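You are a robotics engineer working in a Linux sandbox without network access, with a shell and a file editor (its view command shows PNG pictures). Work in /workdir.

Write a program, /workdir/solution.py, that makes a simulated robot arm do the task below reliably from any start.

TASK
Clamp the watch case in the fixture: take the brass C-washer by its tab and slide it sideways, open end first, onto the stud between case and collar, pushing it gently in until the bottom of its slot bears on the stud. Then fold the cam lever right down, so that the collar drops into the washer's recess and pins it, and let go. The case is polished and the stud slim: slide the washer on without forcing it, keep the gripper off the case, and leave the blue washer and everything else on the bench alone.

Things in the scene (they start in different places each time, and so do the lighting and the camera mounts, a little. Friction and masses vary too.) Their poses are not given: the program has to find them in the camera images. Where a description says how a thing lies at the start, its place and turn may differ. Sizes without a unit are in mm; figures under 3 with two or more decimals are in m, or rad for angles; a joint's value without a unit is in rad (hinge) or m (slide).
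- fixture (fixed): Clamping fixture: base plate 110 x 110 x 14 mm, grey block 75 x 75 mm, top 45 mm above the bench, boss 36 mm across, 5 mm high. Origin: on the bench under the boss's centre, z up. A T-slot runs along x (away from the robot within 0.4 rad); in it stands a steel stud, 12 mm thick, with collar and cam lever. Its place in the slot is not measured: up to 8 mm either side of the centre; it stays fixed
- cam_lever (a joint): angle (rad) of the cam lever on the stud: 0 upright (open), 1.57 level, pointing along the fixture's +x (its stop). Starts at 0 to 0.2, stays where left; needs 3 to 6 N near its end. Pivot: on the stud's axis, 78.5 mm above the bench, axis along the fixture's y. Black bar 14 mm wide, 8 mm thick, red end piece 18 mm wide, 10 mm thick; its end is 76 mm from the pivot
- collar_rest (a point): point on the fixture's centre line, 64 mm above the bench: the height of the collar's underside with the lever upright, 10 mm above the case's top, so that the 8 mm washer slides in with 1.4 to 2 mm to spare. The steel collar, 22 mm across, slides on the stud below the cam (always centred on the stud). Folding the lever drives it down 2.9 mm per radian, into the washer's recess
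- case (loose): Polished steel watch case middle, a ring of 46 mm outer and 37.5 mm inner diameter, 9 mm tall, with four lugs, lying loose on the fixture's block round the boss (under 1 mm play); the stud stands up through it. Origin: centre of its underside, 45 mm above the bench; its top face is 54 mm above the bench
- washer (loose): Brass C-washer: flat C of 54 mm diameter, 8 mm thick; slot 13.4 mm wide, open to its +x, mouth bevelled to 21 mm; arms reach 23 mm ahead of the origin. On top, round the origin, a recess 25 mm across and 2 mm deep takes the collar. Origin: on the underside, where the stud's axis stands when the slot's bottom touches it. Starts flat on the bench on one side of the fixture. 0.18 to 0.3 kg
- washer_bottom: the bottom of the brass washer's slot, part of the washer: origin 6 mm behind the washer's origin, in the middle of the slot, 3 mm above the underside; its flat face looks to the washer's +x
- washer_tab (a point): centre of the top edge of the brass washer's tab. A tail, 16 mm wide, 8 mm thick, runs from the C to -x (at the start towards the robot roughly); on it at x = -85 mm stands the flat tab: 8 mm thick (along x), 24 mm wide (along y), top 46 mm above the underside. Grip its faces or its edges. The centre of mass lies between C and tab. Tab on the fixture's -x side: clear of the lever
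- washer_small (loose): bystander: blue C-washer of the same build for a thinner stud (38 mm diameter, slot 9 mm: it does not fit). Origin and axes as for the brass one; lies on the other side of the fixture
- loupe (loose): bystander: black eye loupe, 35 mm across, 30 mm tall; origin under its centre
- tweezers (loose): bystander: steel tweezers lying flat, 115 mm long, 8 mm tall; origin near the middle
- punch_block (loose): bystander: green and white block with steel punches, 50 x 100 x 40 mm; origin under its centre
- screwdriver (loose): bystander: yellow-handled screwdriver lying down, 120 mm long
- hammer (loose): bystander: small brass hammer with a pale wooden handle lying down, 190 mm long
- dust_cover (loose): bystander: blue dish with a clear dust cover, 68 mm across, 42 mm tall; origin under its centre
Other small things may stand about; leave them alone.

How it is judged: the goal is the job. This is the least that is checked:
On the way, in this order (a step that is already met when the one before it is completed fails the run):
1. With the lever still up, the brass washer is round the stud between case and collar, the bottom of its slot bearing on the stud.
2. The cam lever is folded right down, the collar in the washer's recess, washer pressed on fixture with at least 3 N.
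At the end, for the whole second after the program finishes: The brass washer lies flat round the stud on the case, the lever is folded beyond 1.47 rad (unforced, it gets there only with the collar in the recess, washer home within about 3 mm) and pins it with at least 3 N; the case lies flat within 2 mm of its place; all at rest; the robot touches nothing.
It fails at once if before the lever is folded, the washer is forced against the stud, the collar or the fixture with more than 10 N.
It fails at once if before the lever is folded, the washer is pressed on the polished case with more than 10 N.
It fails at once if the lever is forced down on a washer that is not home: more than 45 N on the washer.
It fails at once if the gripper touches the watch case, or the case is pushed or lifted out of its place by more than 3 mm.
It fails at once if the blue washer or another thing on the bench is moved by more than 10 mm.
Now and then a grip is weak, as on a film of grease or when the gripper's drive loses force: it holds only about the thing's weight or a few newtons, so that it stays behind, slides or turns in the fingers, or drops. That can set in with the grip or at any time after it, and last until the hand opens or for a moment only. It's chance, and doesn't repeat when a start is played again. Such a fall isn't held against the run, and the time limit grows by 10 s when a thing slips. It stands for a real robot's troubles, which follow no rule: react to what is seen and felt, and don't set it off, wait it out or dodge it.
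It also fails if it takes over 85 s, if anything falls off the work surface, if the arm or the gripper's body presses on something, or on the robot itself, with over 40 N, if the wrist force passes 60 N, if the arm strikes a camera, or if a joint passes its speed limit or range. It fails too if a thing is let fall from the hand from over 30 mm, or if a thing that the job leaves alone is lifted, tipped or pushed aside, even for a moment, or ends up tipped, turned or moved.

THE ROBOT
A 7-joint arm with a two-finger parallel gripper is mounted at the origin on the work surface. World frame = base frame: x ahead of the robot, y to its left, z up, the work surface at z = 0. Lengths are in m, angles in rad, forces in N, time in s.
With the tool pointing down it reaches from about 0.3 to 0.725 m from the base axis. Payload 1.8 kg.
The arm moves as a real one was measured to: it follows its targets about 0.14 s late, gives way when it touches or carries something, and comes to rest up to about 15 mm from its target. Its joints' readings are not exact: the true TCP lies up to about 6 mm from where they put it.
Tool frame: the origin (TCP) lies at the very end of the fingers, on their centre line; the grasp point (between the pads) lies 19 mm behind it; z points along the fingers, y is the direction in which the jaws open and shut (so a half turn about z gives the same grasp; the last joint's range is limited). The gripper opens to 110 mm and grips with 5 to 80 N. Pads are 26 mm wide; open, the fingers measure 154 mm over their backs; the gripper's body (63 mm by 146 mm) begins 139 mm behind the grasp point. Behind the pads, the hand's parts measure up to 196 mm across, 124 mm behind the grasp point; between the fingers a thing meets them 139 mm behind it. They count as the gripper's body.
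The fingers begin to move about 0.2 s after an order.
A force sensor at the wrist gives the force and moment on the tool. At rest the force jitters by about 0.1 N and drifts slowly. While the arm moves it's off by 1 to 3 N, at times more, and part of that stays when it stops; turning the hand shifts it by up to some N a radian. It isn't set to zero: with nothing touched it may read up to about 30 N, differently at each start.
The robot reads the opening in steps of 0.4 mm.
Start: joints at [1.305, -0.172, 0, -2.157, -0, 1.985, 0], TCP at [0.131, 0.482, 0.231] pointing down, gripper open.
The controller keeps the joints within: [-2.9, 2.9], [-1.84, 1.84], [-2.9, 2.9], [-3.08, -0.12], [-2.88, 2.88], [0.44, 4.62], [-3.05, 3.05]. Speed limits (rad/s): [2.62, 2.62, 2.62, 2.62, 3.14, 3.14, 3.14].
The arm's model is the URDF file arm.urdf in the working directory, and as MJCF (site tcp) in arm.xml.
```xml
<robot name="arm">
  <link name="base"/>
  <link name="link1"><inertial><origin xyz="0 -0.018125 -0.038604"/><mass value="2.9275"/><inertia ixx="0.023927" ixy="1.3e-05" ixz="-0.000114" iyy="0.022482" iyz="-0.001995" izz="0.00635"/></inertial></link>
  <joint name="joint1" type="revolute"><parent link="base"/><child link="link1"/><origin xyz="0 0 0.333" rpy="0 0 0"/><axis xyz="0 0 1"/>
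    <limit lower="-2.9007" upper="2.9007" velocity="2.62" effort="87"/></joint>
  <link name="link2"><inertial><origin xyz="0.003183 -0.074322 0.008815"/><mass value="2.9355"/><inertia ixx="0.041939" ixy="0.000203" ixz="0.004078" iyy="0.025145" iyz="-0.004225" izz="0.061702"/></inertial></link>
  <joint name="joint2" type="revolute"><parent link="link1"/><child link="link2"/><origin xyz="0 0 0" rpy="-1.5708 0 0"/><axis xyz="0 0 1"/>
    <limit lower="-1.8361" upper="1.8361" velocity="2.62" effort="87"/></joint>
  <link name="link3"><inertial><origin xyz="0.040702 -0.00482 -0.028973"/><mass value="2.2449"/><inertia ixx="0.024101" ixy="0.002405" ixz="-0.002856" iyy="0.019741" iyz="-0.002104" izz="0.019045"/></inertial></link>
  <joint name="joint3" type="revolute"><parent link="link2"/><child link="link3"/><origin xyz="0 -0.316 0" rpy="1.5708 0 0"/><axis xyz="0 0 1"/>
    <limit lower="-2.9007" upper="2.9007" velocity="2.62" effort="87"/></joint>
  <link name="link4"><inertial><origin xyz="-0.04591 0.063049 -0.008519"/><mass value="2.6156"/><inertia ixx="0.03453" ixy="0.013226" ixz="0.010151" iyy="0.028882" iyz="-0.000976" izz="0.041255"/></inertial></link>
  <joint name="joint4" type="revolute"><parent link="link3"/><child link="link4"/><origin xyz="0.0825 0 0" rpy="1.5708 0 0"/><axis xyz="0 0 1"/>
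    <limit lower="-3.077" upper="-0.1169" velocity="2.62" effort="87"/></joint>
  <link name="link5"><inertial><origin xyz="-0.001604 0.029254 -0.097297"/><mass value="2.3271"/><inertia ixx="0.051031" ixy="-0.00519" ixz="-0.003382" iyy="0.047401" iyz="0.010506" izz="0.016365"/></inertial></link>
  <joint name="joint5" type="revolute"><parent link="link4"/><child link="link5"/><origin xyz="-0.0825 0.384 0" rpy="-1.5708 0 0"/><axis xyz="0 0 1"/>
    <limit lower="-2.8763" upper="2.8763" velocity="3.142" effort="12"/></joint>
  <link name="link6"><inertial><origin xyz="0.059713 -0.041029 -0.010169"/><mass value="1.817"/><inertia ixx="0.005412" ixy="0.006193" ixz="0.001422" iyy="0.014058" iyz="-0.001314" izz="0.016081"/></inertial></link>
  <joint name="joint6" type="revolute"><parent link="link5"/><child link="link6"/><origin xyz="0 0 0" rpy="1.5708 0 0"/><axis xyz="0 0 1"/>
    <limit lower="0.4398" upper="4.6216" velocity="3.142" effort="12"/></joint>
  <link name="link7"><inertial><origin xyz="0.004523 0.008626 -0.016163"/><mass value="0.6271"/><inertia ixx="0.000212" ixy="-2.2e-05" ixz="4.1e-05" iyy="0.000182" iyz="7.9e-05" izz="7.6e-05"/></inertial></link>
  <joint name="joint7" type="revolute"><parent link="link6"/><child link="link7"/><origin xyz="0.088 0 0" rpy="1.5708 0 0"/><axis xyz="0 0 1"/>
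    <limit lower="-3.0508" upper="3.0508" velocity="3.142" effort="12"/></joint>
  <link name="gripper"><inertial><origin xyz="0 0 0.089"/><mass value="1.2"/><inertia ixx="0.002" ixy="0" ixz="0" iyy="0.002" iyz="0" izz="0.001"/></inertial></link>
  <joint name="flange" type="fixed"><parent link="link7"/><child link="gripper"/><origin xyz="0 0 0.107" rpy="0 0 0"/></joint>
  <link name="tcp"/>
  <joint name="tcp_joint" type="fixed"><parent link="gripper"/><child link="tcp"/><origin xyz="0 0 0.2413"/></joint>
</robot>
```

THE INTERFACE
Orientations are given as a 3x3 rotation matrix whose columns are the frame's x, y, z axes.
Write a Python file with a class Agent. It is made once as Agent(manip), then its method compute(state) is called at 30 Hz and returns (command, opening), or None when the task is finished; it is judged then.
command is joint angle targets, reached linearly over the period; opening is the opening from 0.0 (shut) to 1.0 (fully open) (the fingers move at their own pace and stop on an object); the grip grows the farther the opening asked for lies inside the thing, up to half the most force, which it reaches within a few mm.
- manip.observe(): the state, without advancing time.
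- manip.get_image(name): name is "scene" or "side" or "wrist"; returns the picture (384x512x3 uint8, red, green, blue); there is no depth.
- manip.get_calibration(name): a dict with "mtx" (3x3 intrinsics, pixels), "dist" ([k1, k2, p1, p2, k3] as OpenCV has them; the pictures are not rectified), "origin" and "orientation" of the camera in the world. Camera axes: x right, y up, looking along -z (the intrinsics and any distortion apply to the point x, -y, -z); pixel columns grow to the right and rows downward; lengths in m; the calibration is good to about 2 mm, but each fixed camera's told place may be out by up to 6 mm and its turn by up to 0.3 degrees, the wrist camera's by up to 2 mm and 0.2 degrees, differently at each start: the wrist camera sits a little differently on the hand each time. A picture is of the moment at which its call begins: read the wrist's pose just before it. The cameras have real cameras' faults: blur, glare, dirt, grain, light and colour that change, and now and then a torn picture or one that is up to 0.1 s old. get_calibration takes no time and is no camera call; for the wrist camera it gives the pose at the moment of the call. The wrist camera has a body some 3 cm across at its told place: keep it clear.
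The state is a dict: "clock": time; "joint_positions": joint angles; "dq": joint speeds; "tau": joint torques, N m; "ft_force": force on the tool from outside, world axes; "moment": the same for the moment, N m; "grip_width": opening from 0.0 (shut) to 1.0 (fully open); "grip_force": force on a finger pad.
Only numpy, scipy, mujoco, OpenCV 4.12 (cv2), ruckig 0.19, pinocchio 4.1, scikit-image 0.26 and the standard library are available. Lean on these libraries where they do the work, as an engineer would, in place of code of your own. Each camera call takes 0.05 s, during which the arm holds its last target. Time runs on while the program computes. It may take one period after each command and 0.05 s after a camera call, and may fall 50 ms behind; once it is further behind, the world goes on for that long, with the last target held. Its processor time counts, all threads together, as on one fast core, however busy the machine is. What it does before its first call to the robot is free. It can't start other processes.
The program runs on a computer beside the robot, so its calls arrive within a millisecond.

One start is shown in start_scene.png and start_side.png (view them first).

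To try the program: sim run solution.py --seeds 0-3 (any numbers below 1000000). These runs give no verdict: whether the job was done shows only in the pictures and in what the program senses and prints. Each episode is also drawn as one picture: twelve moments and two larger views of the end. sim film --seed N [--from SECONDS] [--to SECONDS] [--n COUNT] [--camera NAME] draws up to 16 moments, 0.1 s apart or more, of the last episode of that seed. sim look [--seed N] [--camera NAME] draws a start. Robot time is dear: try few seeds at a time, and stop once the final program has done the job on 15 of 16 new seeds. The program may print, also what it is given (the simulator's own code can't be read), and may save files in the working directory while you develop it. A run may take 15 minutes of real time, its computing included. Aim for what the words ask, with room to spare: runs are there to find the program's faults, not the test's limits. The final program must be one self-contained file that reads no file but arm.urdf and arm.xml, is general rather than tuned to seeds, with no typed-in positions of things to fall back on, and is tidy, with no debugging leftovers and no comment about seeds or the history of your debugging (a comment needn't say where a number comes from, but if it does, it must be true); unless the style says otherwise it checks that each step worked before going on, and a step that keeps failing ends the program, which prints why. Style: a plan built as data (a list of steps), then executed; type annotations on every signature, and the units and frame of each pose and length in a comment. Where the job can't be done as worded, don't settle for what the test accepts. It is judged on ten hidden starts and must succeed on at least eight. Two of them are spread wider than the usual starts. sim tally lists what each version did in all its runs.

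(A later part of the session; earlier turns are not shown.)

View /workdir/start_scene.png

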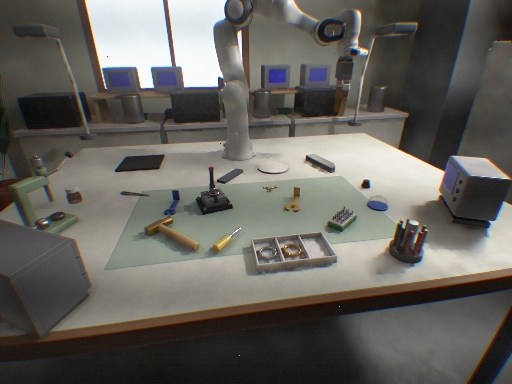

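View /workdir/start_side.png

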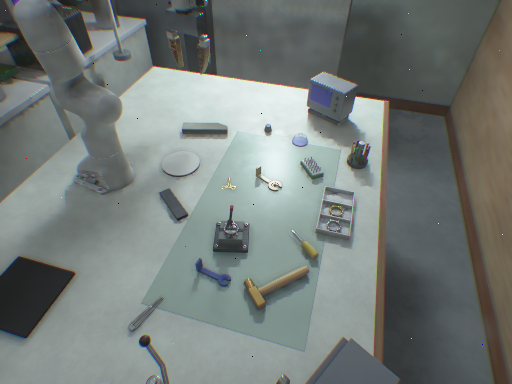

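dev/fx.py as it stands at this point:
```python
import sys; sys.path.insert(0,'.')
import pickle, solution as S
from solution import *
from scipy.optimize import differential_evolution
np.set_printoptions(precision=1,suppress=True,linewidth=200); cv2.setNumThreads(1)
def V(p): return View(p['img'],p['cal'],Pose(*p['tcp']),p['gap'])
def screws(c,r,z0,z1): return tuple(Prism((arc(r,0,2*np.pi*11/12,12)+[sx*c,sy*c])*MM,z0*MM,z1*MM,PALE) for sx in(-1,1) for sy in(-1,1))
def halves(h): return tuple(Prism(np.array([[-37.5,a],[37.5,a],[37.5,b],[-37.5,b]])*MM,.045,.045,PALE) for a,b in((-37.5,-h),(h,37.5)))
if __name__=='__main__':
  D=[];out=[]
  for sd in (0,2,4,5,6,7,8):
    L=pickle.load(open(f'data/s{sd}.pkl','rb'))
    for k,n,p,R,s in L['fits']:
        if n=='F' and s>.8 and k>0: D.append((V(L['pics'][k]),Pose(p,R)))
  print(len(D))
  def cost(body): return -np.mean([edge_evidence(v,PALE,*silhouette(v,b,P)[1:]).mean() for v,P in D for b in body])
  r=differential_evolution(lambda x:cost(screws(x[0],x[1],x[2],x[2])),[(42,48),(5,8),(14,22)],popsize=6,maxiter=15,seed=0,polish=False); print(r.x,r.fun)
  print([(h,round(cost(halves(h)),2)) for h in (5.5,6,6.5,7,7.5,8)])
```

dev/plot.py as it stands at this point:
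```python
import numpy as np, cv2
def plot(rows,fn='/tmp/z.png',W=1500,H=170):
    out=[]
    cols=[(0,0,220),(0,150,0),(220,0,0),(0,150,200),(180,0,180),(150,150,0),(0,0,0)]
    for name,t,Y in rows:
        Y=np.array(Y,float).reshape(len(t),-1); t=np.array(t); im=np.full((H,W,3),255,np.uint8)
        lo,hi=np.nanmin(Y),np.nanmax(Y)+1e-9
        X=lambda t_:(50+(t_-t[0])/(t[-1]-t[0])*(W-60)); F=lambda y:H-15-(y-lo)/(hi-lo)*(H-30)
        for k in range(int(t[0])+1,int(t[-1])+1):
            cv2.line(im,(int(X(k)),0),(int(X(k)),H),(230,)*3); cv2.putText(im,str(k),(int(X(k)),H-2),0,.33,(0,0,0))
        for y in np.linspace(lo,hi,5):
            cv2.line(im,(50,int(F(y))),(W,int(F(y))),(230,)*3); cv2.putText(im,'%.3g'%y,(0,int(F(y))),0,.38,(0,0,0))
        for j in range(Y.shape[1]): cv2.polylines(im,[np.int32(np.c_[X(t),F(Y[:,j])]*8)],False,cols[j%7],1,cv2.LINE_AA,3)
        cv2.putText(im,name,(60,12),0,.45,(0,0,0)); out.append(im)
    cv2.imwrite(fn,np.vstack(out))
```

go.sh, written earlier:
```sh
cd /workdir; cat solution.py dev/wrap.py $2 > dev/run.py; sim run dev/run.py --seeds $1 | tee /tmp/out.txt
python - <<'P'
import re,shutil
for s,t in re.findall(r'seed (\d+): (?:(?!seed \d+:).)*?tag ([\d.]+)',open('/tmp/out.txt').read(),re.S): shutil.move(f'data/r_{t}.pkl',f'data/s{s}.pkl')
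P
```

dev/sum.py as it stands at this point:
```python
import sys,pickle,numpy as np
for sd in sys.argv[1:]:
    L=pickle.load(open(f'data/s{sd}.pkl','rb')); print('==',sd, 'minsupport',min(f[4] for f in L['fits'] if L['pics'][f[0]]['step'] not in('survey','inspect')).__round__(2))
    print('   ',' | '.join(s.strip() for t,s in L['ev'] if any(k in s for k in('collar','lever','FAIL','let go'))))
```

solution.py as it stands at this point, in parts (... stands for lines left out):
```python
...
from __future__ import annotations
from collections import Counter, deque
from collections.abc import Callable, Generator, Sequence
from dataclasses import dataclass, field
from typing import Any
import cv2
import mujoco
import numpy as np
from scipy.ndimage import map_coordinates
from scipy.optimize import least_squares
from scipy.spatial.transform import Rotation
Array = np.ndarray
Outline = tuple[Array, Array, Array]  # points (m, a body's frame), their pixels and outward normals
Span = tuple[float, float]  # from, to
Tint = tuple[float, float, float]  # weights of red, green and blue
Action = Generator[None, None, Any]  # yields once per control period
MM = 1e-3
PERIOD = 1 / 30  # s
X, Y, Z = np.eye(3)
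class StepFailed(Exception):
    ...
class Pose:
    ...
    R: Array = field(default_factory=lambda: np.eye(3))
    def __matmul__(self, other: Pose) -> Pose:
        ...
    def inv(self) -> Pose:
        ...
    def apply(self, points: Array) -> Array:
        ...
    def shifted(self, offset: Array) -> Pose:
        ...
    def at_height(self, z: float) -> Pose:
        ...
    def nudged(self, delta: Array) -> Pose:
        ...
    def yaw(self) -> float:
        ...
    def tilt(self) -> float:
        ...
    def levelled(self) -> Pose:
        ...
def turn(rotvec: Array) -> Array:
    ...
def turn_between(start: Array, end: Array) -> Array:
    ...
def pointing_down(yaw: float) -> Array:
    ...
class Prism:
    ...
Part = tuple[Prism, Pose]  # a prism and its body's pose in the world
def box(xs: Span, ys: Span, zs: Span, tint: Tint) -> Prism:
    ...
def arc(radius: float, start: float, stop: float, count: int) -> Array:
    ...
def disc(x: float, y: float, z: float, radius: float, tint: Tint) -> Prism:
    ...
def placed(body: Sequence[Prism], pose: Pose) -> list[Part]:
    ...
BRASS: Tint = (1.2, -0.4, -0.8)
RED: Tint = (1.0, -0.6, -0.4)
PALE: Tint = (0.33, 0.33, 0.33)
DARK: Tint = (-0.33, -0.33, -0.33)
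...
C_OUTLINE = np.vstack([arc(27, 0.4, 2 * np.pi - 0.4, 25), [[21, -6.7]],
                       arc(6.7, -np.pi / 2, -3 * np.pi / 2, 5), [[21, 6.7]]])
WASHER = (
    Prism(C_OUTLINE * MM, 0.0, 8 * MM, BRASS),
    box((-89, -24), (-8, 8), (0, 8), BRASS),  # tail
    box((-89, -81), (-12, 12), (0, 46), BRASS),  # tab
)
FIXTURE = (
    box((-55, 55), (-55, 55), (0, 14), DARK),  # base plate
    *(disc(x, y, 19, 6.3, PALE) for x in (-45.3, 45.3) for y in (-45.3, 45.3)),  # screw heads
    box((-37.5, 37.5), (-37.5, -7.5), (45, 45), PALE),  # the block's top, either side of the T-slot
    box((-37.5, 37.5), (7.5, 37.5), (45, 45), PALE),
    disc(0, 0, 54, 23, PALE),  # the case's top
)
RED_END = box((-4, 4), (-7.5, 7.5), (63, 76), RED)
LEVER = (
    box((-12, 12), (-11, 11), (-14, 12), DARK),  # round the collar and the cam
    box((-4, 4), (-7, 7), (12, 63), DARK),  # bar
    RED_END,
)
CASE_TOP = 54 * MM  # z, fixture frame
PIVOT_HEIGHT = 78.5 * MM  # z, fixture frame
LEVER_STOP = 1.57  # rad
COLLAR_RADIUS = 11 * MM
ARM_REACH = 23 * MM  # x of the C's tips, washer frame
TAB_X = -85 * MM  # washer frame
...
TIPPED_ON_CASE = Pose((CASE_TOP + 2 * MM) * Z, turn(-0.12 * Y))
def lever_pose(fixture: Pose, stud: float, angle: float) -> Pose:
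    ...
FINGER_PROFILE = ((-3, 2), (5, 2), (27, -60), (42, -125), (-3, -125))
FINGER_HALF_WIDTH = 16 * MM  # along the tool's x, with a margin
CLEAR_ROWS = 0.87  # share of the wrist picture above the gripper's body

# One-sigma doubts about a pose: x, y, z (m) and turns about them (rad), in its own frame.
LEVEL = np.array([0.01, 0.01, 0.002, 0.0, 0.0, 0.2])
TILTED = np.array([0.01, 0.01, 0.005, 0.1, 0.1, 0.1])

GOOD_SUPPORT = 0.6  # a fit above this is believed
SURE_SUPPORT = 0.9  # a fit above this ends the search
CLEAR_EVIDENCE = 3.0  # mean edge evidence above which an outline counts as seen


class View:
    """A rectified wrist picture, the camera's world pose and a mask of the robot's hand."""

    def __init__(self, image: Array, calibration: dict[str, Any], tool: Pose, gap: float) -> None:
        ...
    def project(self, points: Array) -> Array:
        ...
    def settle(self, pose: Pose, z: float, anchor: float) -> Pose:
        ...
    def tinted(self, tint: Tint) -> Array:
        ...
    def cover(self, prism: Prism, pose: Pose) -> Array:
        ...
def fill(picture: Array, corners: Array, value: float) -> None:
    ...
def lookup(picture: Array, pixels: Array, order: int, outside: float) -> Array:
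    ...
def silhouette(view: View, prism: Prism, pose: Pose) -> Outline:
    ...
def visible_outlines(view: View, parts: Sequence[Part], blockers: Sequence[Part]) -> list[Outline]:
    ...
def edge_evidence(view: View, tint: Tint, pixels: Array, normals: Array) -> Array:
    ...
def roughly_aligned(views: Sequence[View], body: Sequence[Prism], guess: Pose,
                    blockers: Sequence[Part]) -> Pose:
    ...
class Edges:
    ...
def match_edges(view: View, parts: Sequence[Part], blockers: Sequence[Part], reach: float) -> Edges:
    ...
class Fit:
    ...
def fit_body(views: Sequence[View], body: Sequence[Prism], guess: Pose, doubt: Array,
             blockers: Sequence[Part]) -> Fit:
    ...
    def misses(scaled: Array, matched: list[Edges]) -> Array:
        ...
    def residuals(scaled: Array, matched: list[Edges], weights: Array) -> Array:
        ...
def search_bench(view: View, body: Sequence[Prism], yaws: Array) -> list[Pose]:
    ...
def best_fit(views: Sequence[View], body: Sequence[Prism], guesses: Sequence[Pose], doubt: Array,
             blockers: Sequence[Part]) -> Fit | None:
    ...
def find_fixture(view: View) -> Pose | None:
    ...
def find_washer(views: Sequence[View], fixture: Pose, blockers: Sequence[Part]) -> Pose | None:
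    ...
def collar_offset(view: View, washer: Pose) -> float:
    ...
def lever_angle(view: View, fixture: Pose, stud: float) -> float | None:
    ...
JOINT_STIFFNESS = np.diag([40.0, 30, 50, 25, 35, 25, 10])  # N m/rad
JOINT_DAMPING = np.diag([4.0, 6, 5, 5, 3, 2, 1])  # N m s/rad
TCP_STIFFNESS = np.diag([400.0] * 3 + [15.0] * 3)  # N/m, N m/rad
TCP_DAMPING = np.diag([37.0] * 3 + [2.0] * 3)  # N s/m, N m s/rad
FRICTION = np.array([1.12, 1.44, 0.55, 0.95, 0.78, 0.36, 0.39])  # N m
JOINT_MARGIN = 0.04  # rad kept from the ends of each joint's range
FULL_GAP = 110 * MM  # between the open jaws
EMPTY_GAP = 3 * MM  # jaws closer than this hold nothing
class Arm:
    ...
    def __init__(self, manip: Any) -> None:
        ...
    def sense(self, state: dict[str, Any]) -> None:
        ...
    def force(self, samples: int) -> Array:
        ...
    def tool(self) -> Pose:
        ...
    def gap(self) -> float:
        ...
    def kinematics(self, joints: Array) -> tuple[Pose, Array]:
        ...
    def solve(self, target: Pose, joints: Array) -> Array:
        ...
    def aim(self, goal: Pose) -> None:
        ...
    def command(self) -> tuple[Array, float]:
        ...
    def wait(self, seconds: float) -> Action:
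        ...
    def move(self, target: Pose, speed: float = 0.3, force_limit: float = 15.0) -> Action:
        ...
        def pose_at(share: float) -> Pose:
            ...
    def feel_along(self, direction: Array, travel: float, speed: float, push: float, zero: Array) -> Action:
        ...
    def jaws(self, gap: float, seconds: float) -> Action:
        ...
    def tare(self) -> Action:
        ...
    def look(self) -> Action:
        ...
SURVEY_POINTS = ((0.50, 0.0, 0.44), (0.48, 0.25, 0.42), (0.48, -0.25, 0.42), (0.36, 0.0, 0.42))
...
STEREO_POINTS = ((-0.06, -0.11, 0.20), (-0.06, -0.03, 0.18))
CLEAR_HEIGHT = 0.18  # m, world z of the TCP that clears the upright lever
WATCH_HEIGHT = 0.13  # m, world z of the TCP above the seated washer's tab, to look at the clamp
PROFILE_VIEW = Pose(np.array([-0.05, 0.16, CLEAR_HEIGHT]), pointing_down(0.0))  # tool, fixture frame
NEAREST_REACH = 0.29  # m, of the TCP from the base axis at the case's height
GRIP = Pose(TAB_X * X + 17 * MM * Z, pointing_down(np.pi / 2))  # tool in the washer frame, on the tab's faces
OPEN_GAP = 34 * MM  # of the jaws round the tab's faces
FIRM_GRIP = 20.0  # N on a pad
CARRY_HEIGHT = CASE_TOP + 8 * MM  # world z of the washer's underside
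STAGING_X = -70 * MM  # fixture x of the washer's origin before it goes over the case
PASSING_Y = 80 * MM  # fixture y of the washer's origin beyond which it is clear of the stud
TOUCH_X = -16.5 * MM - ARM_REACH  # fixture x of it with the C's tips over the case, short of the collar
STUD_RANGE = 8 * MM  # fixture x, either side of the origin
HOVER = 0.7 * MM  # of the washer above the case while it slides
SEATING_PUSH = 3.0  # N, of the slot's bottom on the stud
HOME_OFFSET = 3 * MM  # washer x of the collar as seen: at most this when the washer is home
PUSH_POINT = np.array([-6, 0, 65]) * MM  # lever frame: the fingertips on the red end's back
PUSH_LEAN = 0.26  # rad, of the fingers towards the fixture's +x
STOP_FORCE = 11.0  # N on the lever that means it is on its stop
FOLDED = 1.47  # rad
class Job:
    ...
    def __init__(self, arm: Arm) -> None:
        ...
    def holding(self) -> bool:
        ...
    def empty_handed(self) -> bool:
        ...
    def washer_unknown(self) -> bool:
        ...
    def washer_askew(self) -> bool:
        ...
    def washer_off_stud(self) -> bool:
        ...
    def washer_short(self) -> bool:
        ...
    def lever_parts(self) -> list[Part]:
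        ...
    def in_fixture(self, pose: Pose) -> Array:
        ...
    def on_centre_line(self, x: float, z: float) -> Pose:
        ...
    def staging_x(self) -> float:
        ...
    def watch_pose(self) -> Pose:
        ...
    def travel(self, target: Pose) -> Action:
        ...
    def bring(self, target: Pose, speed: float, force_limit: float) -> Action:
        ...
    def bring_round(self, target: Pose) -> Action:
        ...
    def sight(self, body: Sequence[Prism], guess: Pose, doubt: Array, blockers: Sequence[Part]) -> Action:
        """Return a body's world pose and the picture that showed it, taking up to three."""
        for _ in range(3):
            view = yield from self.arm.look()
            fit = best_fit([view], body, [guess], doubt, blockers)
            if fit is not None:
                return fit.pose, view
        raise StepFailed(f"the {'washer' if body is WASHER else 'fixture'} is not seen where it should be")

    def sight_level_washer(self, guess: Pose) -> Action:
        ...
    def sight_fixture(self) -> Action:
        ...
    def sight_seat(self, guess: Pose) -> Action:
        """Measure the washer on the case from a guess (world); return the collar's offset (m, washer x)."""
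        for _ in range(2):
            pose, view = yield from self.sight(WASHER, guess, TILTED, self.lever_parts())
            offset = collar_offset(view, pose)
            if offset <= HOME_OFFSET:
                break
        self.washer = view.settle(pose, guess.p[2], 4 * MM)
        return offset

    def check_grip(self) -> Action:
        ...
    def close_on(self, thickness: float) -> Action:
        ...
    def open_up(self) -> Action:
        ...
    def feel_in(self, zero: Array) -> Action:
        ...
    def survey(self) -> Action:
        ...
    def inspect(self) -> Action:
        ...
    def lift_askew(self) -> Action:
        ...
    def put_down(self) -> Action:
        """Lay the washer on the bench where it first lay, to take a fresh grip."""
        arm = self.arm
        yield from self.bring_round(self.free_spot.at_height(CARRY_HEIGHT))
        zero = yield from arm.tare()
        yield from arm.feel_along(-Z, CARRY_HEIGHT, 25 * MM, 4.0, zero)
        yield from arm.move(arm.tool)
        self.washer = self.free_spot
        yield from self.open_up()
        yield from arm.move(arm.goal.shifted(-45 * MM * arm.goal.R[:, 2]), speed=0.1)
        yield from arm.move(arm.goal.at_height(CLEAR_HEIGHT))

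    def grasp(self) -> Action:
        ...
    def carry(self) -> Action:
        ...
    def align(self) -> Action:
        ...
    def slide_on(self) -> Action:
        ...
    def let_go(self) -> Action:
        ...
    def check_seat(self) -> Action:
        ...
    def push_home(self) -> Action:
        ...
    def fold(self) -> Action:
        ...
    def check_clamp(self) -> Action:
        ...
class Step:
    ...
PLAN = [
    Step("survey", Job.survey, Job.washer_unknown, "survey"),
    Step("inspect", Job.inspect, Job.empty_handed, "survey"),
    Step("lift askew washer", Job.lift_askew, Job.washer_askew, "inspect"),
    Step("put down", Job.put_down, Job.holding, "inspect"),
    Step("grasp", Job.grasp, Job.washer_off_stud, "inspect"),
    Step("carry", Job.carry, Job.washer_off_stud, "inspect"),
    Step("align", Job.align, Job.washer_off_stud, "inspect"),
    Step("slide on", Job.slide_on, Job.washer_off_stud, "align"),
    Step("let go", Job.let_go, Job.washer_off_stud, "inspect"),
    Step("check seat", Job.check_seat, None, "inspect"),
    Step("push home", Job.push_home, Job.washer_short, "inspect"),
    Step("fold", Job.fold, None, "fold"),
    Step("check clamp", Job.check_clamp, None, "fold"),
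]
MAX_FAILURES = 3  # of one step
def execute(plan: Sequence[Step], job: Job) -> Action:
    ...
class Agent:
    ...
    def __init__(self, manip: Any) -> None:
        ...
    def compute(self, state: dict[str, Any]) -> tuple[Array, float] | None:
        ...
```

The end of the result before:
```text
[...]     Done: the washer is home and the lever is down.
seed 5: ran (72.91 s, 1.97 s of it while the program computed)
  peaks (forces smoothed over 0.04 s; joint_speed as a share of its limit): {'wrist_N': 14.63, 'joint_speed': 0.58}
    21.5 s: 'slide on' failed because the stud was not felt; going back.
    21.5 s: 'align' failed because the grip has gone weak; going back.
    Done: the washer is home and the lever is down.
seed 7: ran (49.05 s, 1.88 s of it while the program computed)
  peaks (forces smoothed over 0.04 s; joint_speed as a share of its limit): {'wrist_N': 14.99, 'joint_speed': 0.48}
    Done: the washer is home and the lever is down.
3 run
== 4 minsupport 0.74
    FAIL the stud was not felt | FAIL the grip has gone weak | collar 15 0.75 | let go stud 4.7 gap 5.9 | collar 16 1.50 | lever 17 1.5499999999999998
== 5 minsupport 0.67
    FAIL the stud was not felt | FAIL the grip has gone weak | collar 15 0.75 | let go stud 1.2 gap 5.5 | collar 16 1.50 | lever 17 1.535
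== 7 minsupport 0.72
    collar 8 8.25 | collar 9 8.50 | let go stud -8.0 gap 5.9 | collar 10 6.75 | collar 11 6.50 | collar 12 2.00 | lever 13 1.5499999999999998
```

```bash
cd /workdir; python dev/show.py 5 | grep -v ' fit ' ; python dev/show.py 5 20 50 | grep ' fit '| sed -n 8,40p; cp /tmp/z.png /tmp/z5.png; python dev/show.py 7 23 50 | sed -n '/INJ/,$p'
```

View /tmp/z5.png

View /tmp/y.png

```text
  0.0 survey stud 0.0 gap 110.0
  2.8 inspect stud 0.0 gap 33.9
  6.4 grasp stud 0.0 gap 33.9
 11.4 carry stud 0.0 gap 5.9
 14.3 align stud 0.0 gap 5.9
 14.8 slide on stud 0.0 gap 5.9
 20.6 INJECT -26 0 55
 21.5   FAIL the stud was not felt
 21.5 align stud 0.0 gap 1.6
 21.5   FAIL the grip has gone weak
 21.5 inspect stud 0.0 gap 1.6
 25.4 lift askew washer stud 0.0 gap 28.4
 32.6 put down stud 0.0 gap 21.3
 40.1 grasp stud 0.0 gap 48.1
 44.9 carry stud 0.0 gap 5.5
 47.7 align stud 0.0 gap 5.5
 48.3 slide on stud 0.0 gap 5.5
 58.7   collar 15 0.75
 58.7 let go stud 1.2 gap 5.5
 60.8 check seat stud 1.2 gap 32.3
 61.5   collar 16 1.50
 61.5 fold stud 1.2 gap 32.3
 69.3 check clamp stud 0.2 gap 0.4
 71.6   lever 17 1.535
 12.7   fit 5 W 0.97 [ 534.1 -111.    59.7] d [ 0.3 -0.2 -1.4] rpy [  0.    0.  -13.7]
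 14.5   fit 6 W 0.92 [617.  111.3  64.9] d [-0.   0.6  2.7] rpy [ 0.  -0.1 -9.9]
 14.8   fit 7 F 0.72 [685.6  92.6  -2.7] d [ 0.8 -5.  -2.7] rpy [  0.    0.  -10.4]
 25.4   fit 9 W 0.73 [615.1 109.5  16. ] d [ 0.3 -1.5 16. ] rpy [  0.1  -9.  -10.2]
 25.4   fit 9 W 0.73 [615.1 109.5  16.2] d [-0.4  0.7 -4.9] rpy [  0.2  -9.2 -10.3]
 25.4   fit 9 W 0.73 [615.2 109.5  16.2] d [-10.6   2.8 -22.2] rpy [  0.2  -9.2 -10.3]
 42.2   fit 10 W 0.92 [ 533.6 -111.1    0.3] d [ 0.  -2.9  0.3] rpy [  0.    0.  -15.7]
 44.9   fit 11 W 0.99 [ 534.4 -111.7    1.1] d [ 0.8 -0.3  1.1] rpy [  0.    0.  -15.6]
 46.2   fit 12 W 0.98 [ 534.6 -112.1   59.2] d [ 0.1 -0.1 -1.9] rpy [  0.    0.  -15.4]
 48.0   fit 13 W 0.88 [615.9 107.1  64.1] d [0.3 0.3 1.9] rpy [  0.   -0.1 -10.3]
 48.3   fit 14 F 0.67 [685.8  92.5  -2.8] d [ 1.7 -0.8 -2.8] rpy [  0.    0.  -10.4]
 58.7   fit 15 W 0.95 [683.4  96.1  60.2] d [-2.6  2.1  6.2] rpy [  5.9   6.8 -12.5]
 61.5   fit 16 W 0.80 [683.9  95.5  61. ] d [-1.5  2.   4.9] rpy [  1.3  -4.3 -11.5]
 71.6   fit 17 F 0.95 [679.9  95.3  -4.6] d [-4.7  0.8 -4.6] rpy [  0.    0.  -10.3]
 25.6 INJECT short
 26.9   fit 8 W 0.98 [496.4  40.5  58.5] d [-2.2  1.6  4.5] rpy [ -0.    1.1 -13.6]
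 26.9   collar 8 8.25
 27.3   fit 9 W 0.98 [496.3  40.6  58.6] d [-2.4  1.6  4.6] rpy [  0.1   0.8 -13.5]
 27.3   collar 9 8.50
 27.3 let go stud -8.0 gap 5.9
 29.4 check seat stud -8.0 gap 32.7
 30.0   fit 10 W 0.74 [497.9  40.7  58.9] d [0.6 2.  2.8] rpy [  0.9  -2.1 -13.6]
 30.0   collar 10 6.75
 30.3   fit 11 W 0.75 [498.   40.7  58.8] d [0.6 1.9 2.7] rpy [  0.6  -2.  -13.6]
 30.3   collar 11 6.50
 30.3 push home stud -8.0 gap 32.7
 37.5   fit 12 W 0.72 [502.9  39.2  60.4] d [1.4 0.4 4.3] rpy [ -1.9  -5.6 -13.9]
 37.5   collar 12 2.00
 37.5 fold stud -8.0 gap 32.7
 45.2 check clamp stud -5.0 gap 0.4
 47.6   fit 13 F 0.95 [504.2  41.3  -3.1] d [-5.2  3.9 -3.1] rpy [  0.   0. -13.]
 47.6   lever 13 1.5499999999999998
```

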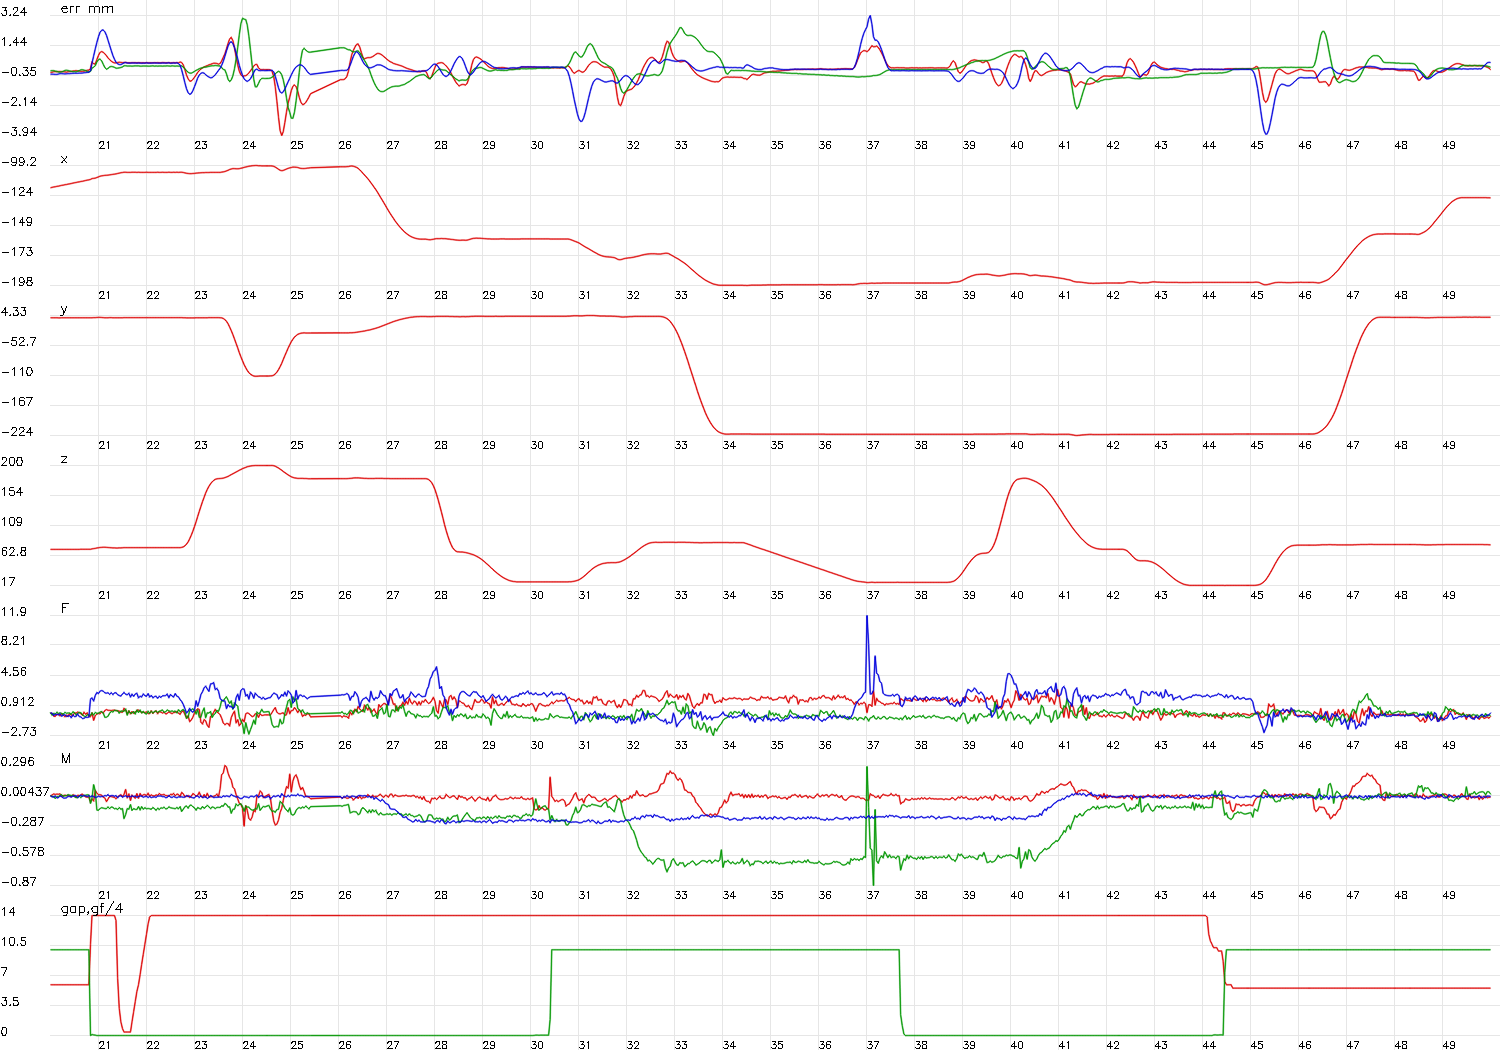

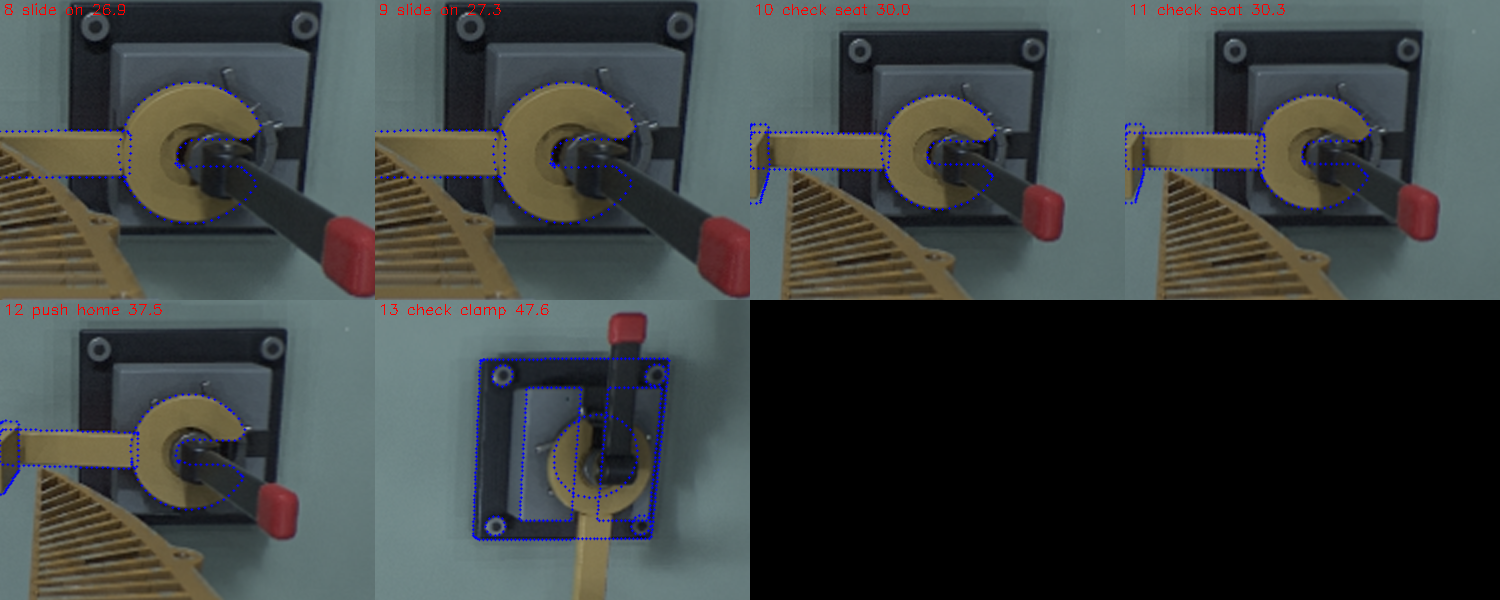

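```bash
cd /workdir; python - <<'E'
s=open('solution.py').read()
def rep(a,b):
    global s
    assert s.count(a)==1,(a,s.count(a)); s=s.replace(a,b)
rep("CARRY_HEIGHT, 25 * MM, 4.0, zero","CARRY_HEIGHT, 17 * MM, 4.0, zero")
rep("self.sight(WASHER, guess, TILTED, self.lever_parts())","self.sight(WASHER, guess, doubt, self.lever_parts())")
rep('''collar's offset (m, washer x)."""
        for''','''collar's offset (m, washer x)."""
        doubt = LEVEL if self.holding() else TILTED
        for''')
open('solution.py','w').write(s)
E
cat > dev/fx3.py <<'E'
from fx import *
rg=np.random.default_rng(0); ra=S.roughly_aligned
for sd in (0,1,2,4,5,7,8):
    L=pickle.load(open(f'data/s{sd}.pkl','rb')); k,_,p,R,sup=[f for f in L['fits'] if f[1]=='F' and L['pics'][f[0]]['step']=='align'][-1]; F=Pose(p,R)
    v=V(L['pics'][k]); W=[f for f in L['fits'] if f[1]=='W' and f[0]<k][-1]; bl=placed(LEVER,lever_pose(F,0,.1))+placed(WASHER,Pose(W[2],W[3]))
    res=[]
    for mode in (ra,lambda v,b,g,bl:g):
        S.roughly_aligned=mode; r=[]
        for i in range(25):
            f=fit_body([v],FIXTURE,F.at_height(0).nudged(np.r_[rg.uniform(-.02,.02,2),0,0,0,rg.normal(0,.03)]),LEVEL,bl)
            r.append((np.linalg.norm(v.settle(f.pose,0,CASE_TOP).p-v.settle(F,0,CASE_TOP).p)*1e3,f.support))
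        r=np.array(r); ok=r[:,0]<1.5; res.append('ok %d minsup %.2f | bad maxsup %.2f'%(ok.sum(),r[ok,1].min(initial=9),r[~ok,1].max(initial=0)))
    print(sd,res,np.median(v.image))
E
python dev/fx3.py
```

```text
0 ['ok 25 minsup 0.84 | bad maxsup 0.00', 'ok 3 minsup 0.83 | bad maxsup 0.62'] 188.0
1 ['ok 25 minsup 0.79 | bad maxsup 0.00', 'ok 5 minsup 0.78 | bad maxsup 0.54'] 105.0
2 ['ok 25 minsup 0.82 | bad maxsup 0.00', 'ok 8 minsup 0.82 | bad maxsup 0.61'] 126.0
4 ['ok 25 minsup 0.74 | bad maxsup 0.00', 'ok 8 minsup 0.73 | bad maxsup 0.57'] 123.0
5 ['ok 25 minsup 0.66 | bad maxsup 0.00', 'ok 2 minsup 0.66 | bad maxsup 0.52'] 86.0
7 ['ok 25 minsup 0.84 | bad maxsup 0.00', 'ok 6 minsup 0.84 | bad maxsup 0.60'] 115.0
8 ['ok 25 minsup 0.78 | bad maxsup 0.00', 'ok 5 minsup 0.78 | bad maxsup 0.53'] 125.0
```

```bash
cd /workdir; python - <<'E'
s=open('solution.py').read()
def rep(a,b):
    global s
    assert s.count(a)==1,(a,s.count(a)); s=s.replace(a,b)
rep("GOOD_SUPPORT = 0.6  # a fit above this is believed\n","FAIR_SUPPORT = 0.5  # a fit above this confirms a thing near where it is expected\nGOOD_SUPPORT = 0.6  # a fit above this is believed anywhere\n")
rep('''            fit = best_fit([view], body, [guess], doubt, blockers)
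            if fit is not None:''','''            fit = fit_body([view], body, guess, doubt, blockers)
            if fit.support > FAIR_SUPPORT:''')
open('solution.py','w').write(s)
E
bash dev/go.sh 100-107 | grep -v -e printed -e tag; python dev/sum.py $(seq 100 107)
```

```text
seed 100: ran (41.73 s, 1.42 s of it while the program computed)
  peaks (forces smoothed over 0.04 s; joint_speed as a share of its limit): {'wrist_N': 13.66, 'joint_speed': 0.56}
    Done: the washer is home and the lever is down.
seed 101: ran (41.96 s, 1.57 s of it while the program computed)
  peaks (forces smoothed over 0.04 s; joint_speed as a share of its limit): {'wrist_N': 13.75, 'joint_speed': 0.59}
    Done: the washer is home and the lever is down.
seed 102: ran (40.34 s, 1.86 s of it while the program computed)
  peaks (forces smoothed over 0.04 s; joint_speed as a share of its limit): {'wrist_N': 12.99, 'joint_speed': 0.51}
    Done: the washer is home and the lever is down.
seed 103: ran (40.07 s, 1.98 s of it while the program computed)
  peaks (forces smoothed over 0.04 s; joint_speed as a share of its limit): {'wrist_N': 14.51, 'joint_speed': 0.56}
    Done: the washer is home and the lever is down.
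seed 104: ran (41.62 s, 2.1 s of it while the program computed)
  peaks (forces smoothed over 0.04 s; joint_speed as a share of its limit): {'wrist_N': 13.95, 'joint_speed': 0.6}
    Done: the washer is home and the lever is down.
seed 105: ran (40.83 s, 1.97 s of it while the program computed)
  peaks (forces smoothed over 0.04 s; joint_speed as a share of its limit): {'wrist_N': 13.76, 'joint_speed': 0.57}
    Done: the washer is home and the lever is down.
seed 106: ran (37.68 s, 1.96 s of it while the program computed)
  peaks (forces smoothed over 0.04 s; joint_speed as a share of its limit): {'wrist_N': 14.48, 'joint_speed': 0.55}
    Done: the washer is home and the lever is down.
seed 107: ran (40.11 s, 1.86 s of it while the program computed)
  peaks (forces smoothed over 0.04 s; joint_speed as a share of its limit): {'wrist_N': 13.34, 'joint_speed': 0.58}
    Done: the washer is home and the lever is down.
seed 100 drawn, picture: /workdir/pics/film_43_100.png
seed 101 drawn, picture: /workdir/pics/film_43_101.png
seed 102 drawn, picture: /workdir/pics/film_43_102.png
seed 103 drawn, picture: /workdir/pics/film_43_103.png
seed 104 drawn, picture: /workdir/pics/film_43_104.png
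seed 105 drawn, picture: /workdir/pics/film_43_105.png
seed 106 drawn, picture: /workdir/pics/film_43_106.png
seed 107 drawn, picture: /workdir/pics/film_43_107.png
8 run
== 100 minsupport 0.8
    collar 8 0.75 | let go stud 8.0 gap 5.9 | collar 9 1.00 | lever 10 1.535
== 101 minsupport 0.78
    collar 8 1.00 | let go stud 0.7 gap 5.9 | collar 9 2.00 | lever 10 1.535
== 102 minsupport 0.78
    collar 8 0.75 | let go stud 7.6 gap 5.9 | collar 9 1.50 | lever 10 1.565
== 103 minsupport 0.61
    collar 8 1.75 | let go stud -4.0 gap 5.9 | collar 9 2.75 | lever 10 1.5499999999999998
== 104 minsupport 0.77
    collar 8 0.75 | let go stud 1.4 gap 5.9 | collar 9 1.50 | lever 10 1.535
== 105 minsupport 0.8
    collar 8 1.25 | let go stud 4.6 gap 5.9 | collar 9 1.50 | lever 10 1.535
== 106 minsupport 0.73
    collar 8 1.50 | let go stud -7.1 gap 5.5 | collar 9 2.50 | lever 10 1.535
== 107 minsupport 0.79
    collar 8 1.00 | let go stud -2.4 gap 5.9 | collar 9 1.75 | lever 10 1.535
```

```bash
cd /workdir; cat > dev/forces.py <<'E'
import sys; sys.path.insert(0,'dev'); sys.path.insert(0,'.')
from plot import *; import pickle,glob
from solution import *
np.set_printoptions(precision=1,suppress=True,linewidth=200)
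rows=[];ims=[]
for sd in sys.argv[1:]:
    L=pickle.load(open(f'data/s{sd}.pkl','rb')); log=L['log']
    t0=[t for t,s in L['ev'] if s.startswith('slide on')][-1]; log=[l for l in log if l['clock']>=t0 and l['step'] in('slide on','let go','check seat','fold')]
    F=Pose(*log[0]['F']); g=lambda k:np.array([l[k] for l in log]); t=g('clock'); f=(g('ft_force')-g('ft_force')[:3].mean(0))@F.R; P=F.inv().apply(g('p'))*1e3
    m=np.array([l['step']=='slide on' for l in log]); fo=np.array([l['step']=='fold' for l in log])
    i=np.argmin(np.where(fo,P[:,2],1e9))
    print(sd,'slide peak |F| %.1f'%np.linalg.norm(f[m],axis=1).max(),np.abs(f[m]).max(0),'z low',P[m][:,2].min().round(1),'z end',P[m][-1,2].round(1),'dy',(P[m][-1,1]-P[m][60,1]).round(1),'tip at stop',P[i],'min grip',g('grip_force')[m].min().round(), 'fix',F.p[:2]*1e3)
    rows.append((sd,t,f))
    fn=sorted(glob.glob(f'pics/film_*_{sd}.png'),key=lambda x:int(x.split('_')[1]))[-1]; a=cv2.imread(fn)[675:,:600]; ims.append(cv2.resize(a[20:250,290:600],None,fx=1.2,fy=1.2))
plot(rows[:8],H=140)
while len(ims)%4: ims.append(ims[0]*0)
cv2.imwrite('/tmp/y.png',np.vstack([np.hstack(ims[i:i+4]) for i in range(0,len(ims),4)]))
E
python dev/forces.py $(seq 100 107)
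```

View /tmp/z.png

View /tmp/y.png

```bash
cd /workdir; sim film --seed 103 --from 27 --to 39 --n 12 --camera side
```

```text
100 slide peak |F| 4.9 [4.4 0.8 2.3] z low 71.0 z end 71.8 dy -0.2 tip at stop [73.8  0.4 84.2] min grip 40.0 fix [641.3  34.3]
101 slide peak |F| 5.5 [4.9 0.7 2.6] z low 71.0 z end 72.0 dy -0.1 tip at stop [65.3 -0.1 84.3] min grip 40.0 fix [625.6  42.8]
102 slide peak |F| 4.9 [4.4 0.8 2.4] z low 71.1 z end 71.9 dy -0.1 tip at stop [72.7  0.4 84.5] min grip 40.0 fix [664.8 -24. ]
103 slide peak |F| 5.6 [5.1 1.  2.4] z low 71.1 z end 71.9 dy 0.0 tip at stop [60.3 -0.4 83.9] min grip 40.0 fix [518.5  72. ]
104 slide peak |F| 5.6 [4.9 0.7 2.6] z low 71.8 z end 72.7 dy -0.3 tip at stop [66.2  0.5 84.3] min grip 40.0 fix [672. 148.]
105 slide peak |F| 5.0 [4.3 0.8 2.6] z low 70.6 z end 71.5 dy -0.3 tip at stop [68.9  0.5 84.2] min grip 40.0 fix [599.6 134.1]
106 slide peak |F| 4.9 [4.2 0.9 2.5] z low 76.4 z end 77.2 dy 0.3 tip at stop [57.6 -0.6 83.4] min grip 21.0 fix [ 677.  -133.4]
107 slide peak |F| 4.9 [4.3 1.3 2.4] z low 70.9 z end 71.8 dy -0.4 tip at stop [62.5 -0.2 84.1] min grip 40.0 fix [552.7  92.8]
```

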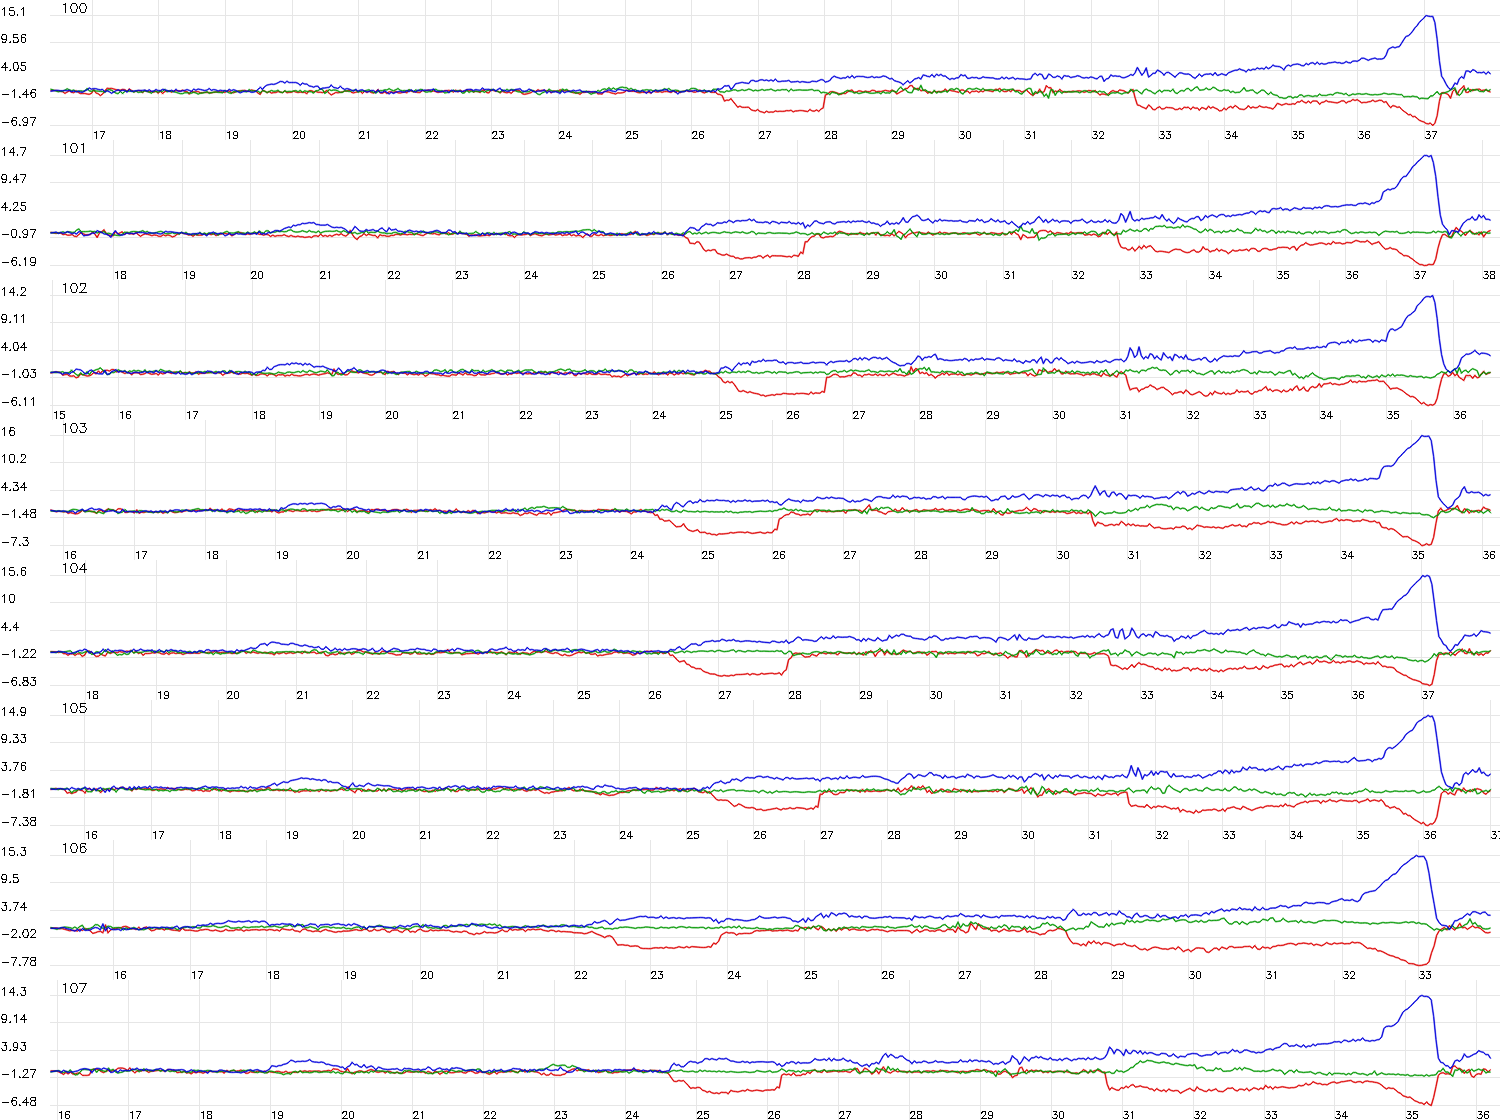

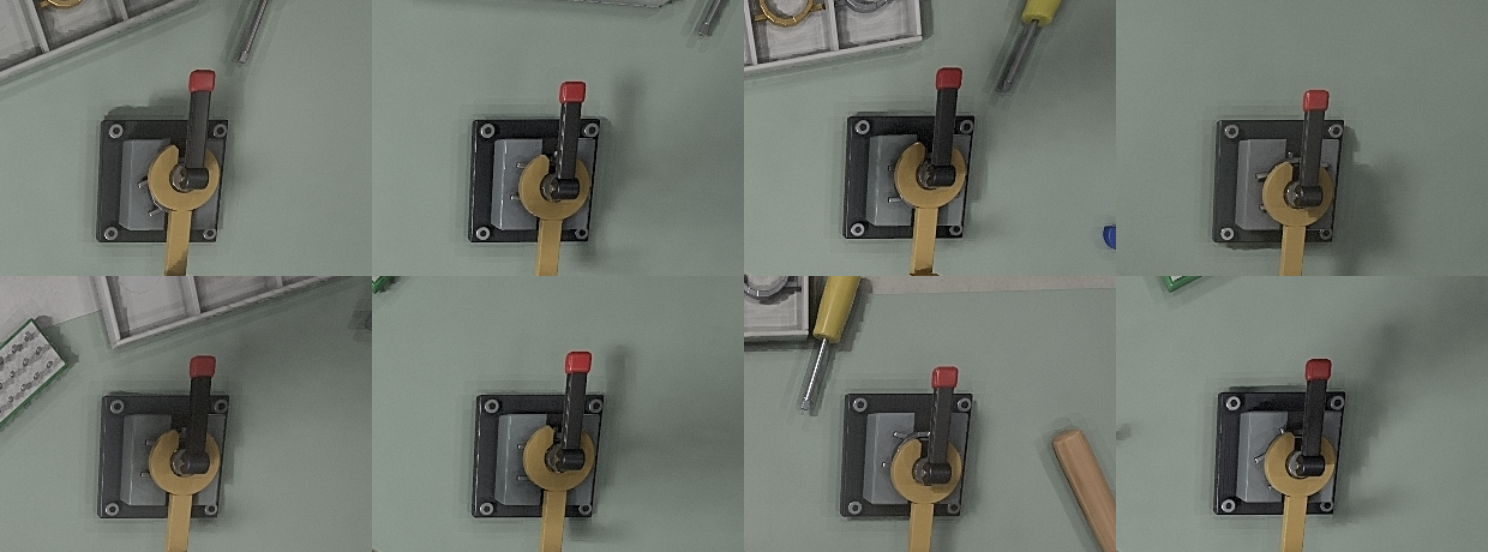

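```text
picture: /workdir/pics/part_2_103.png
```

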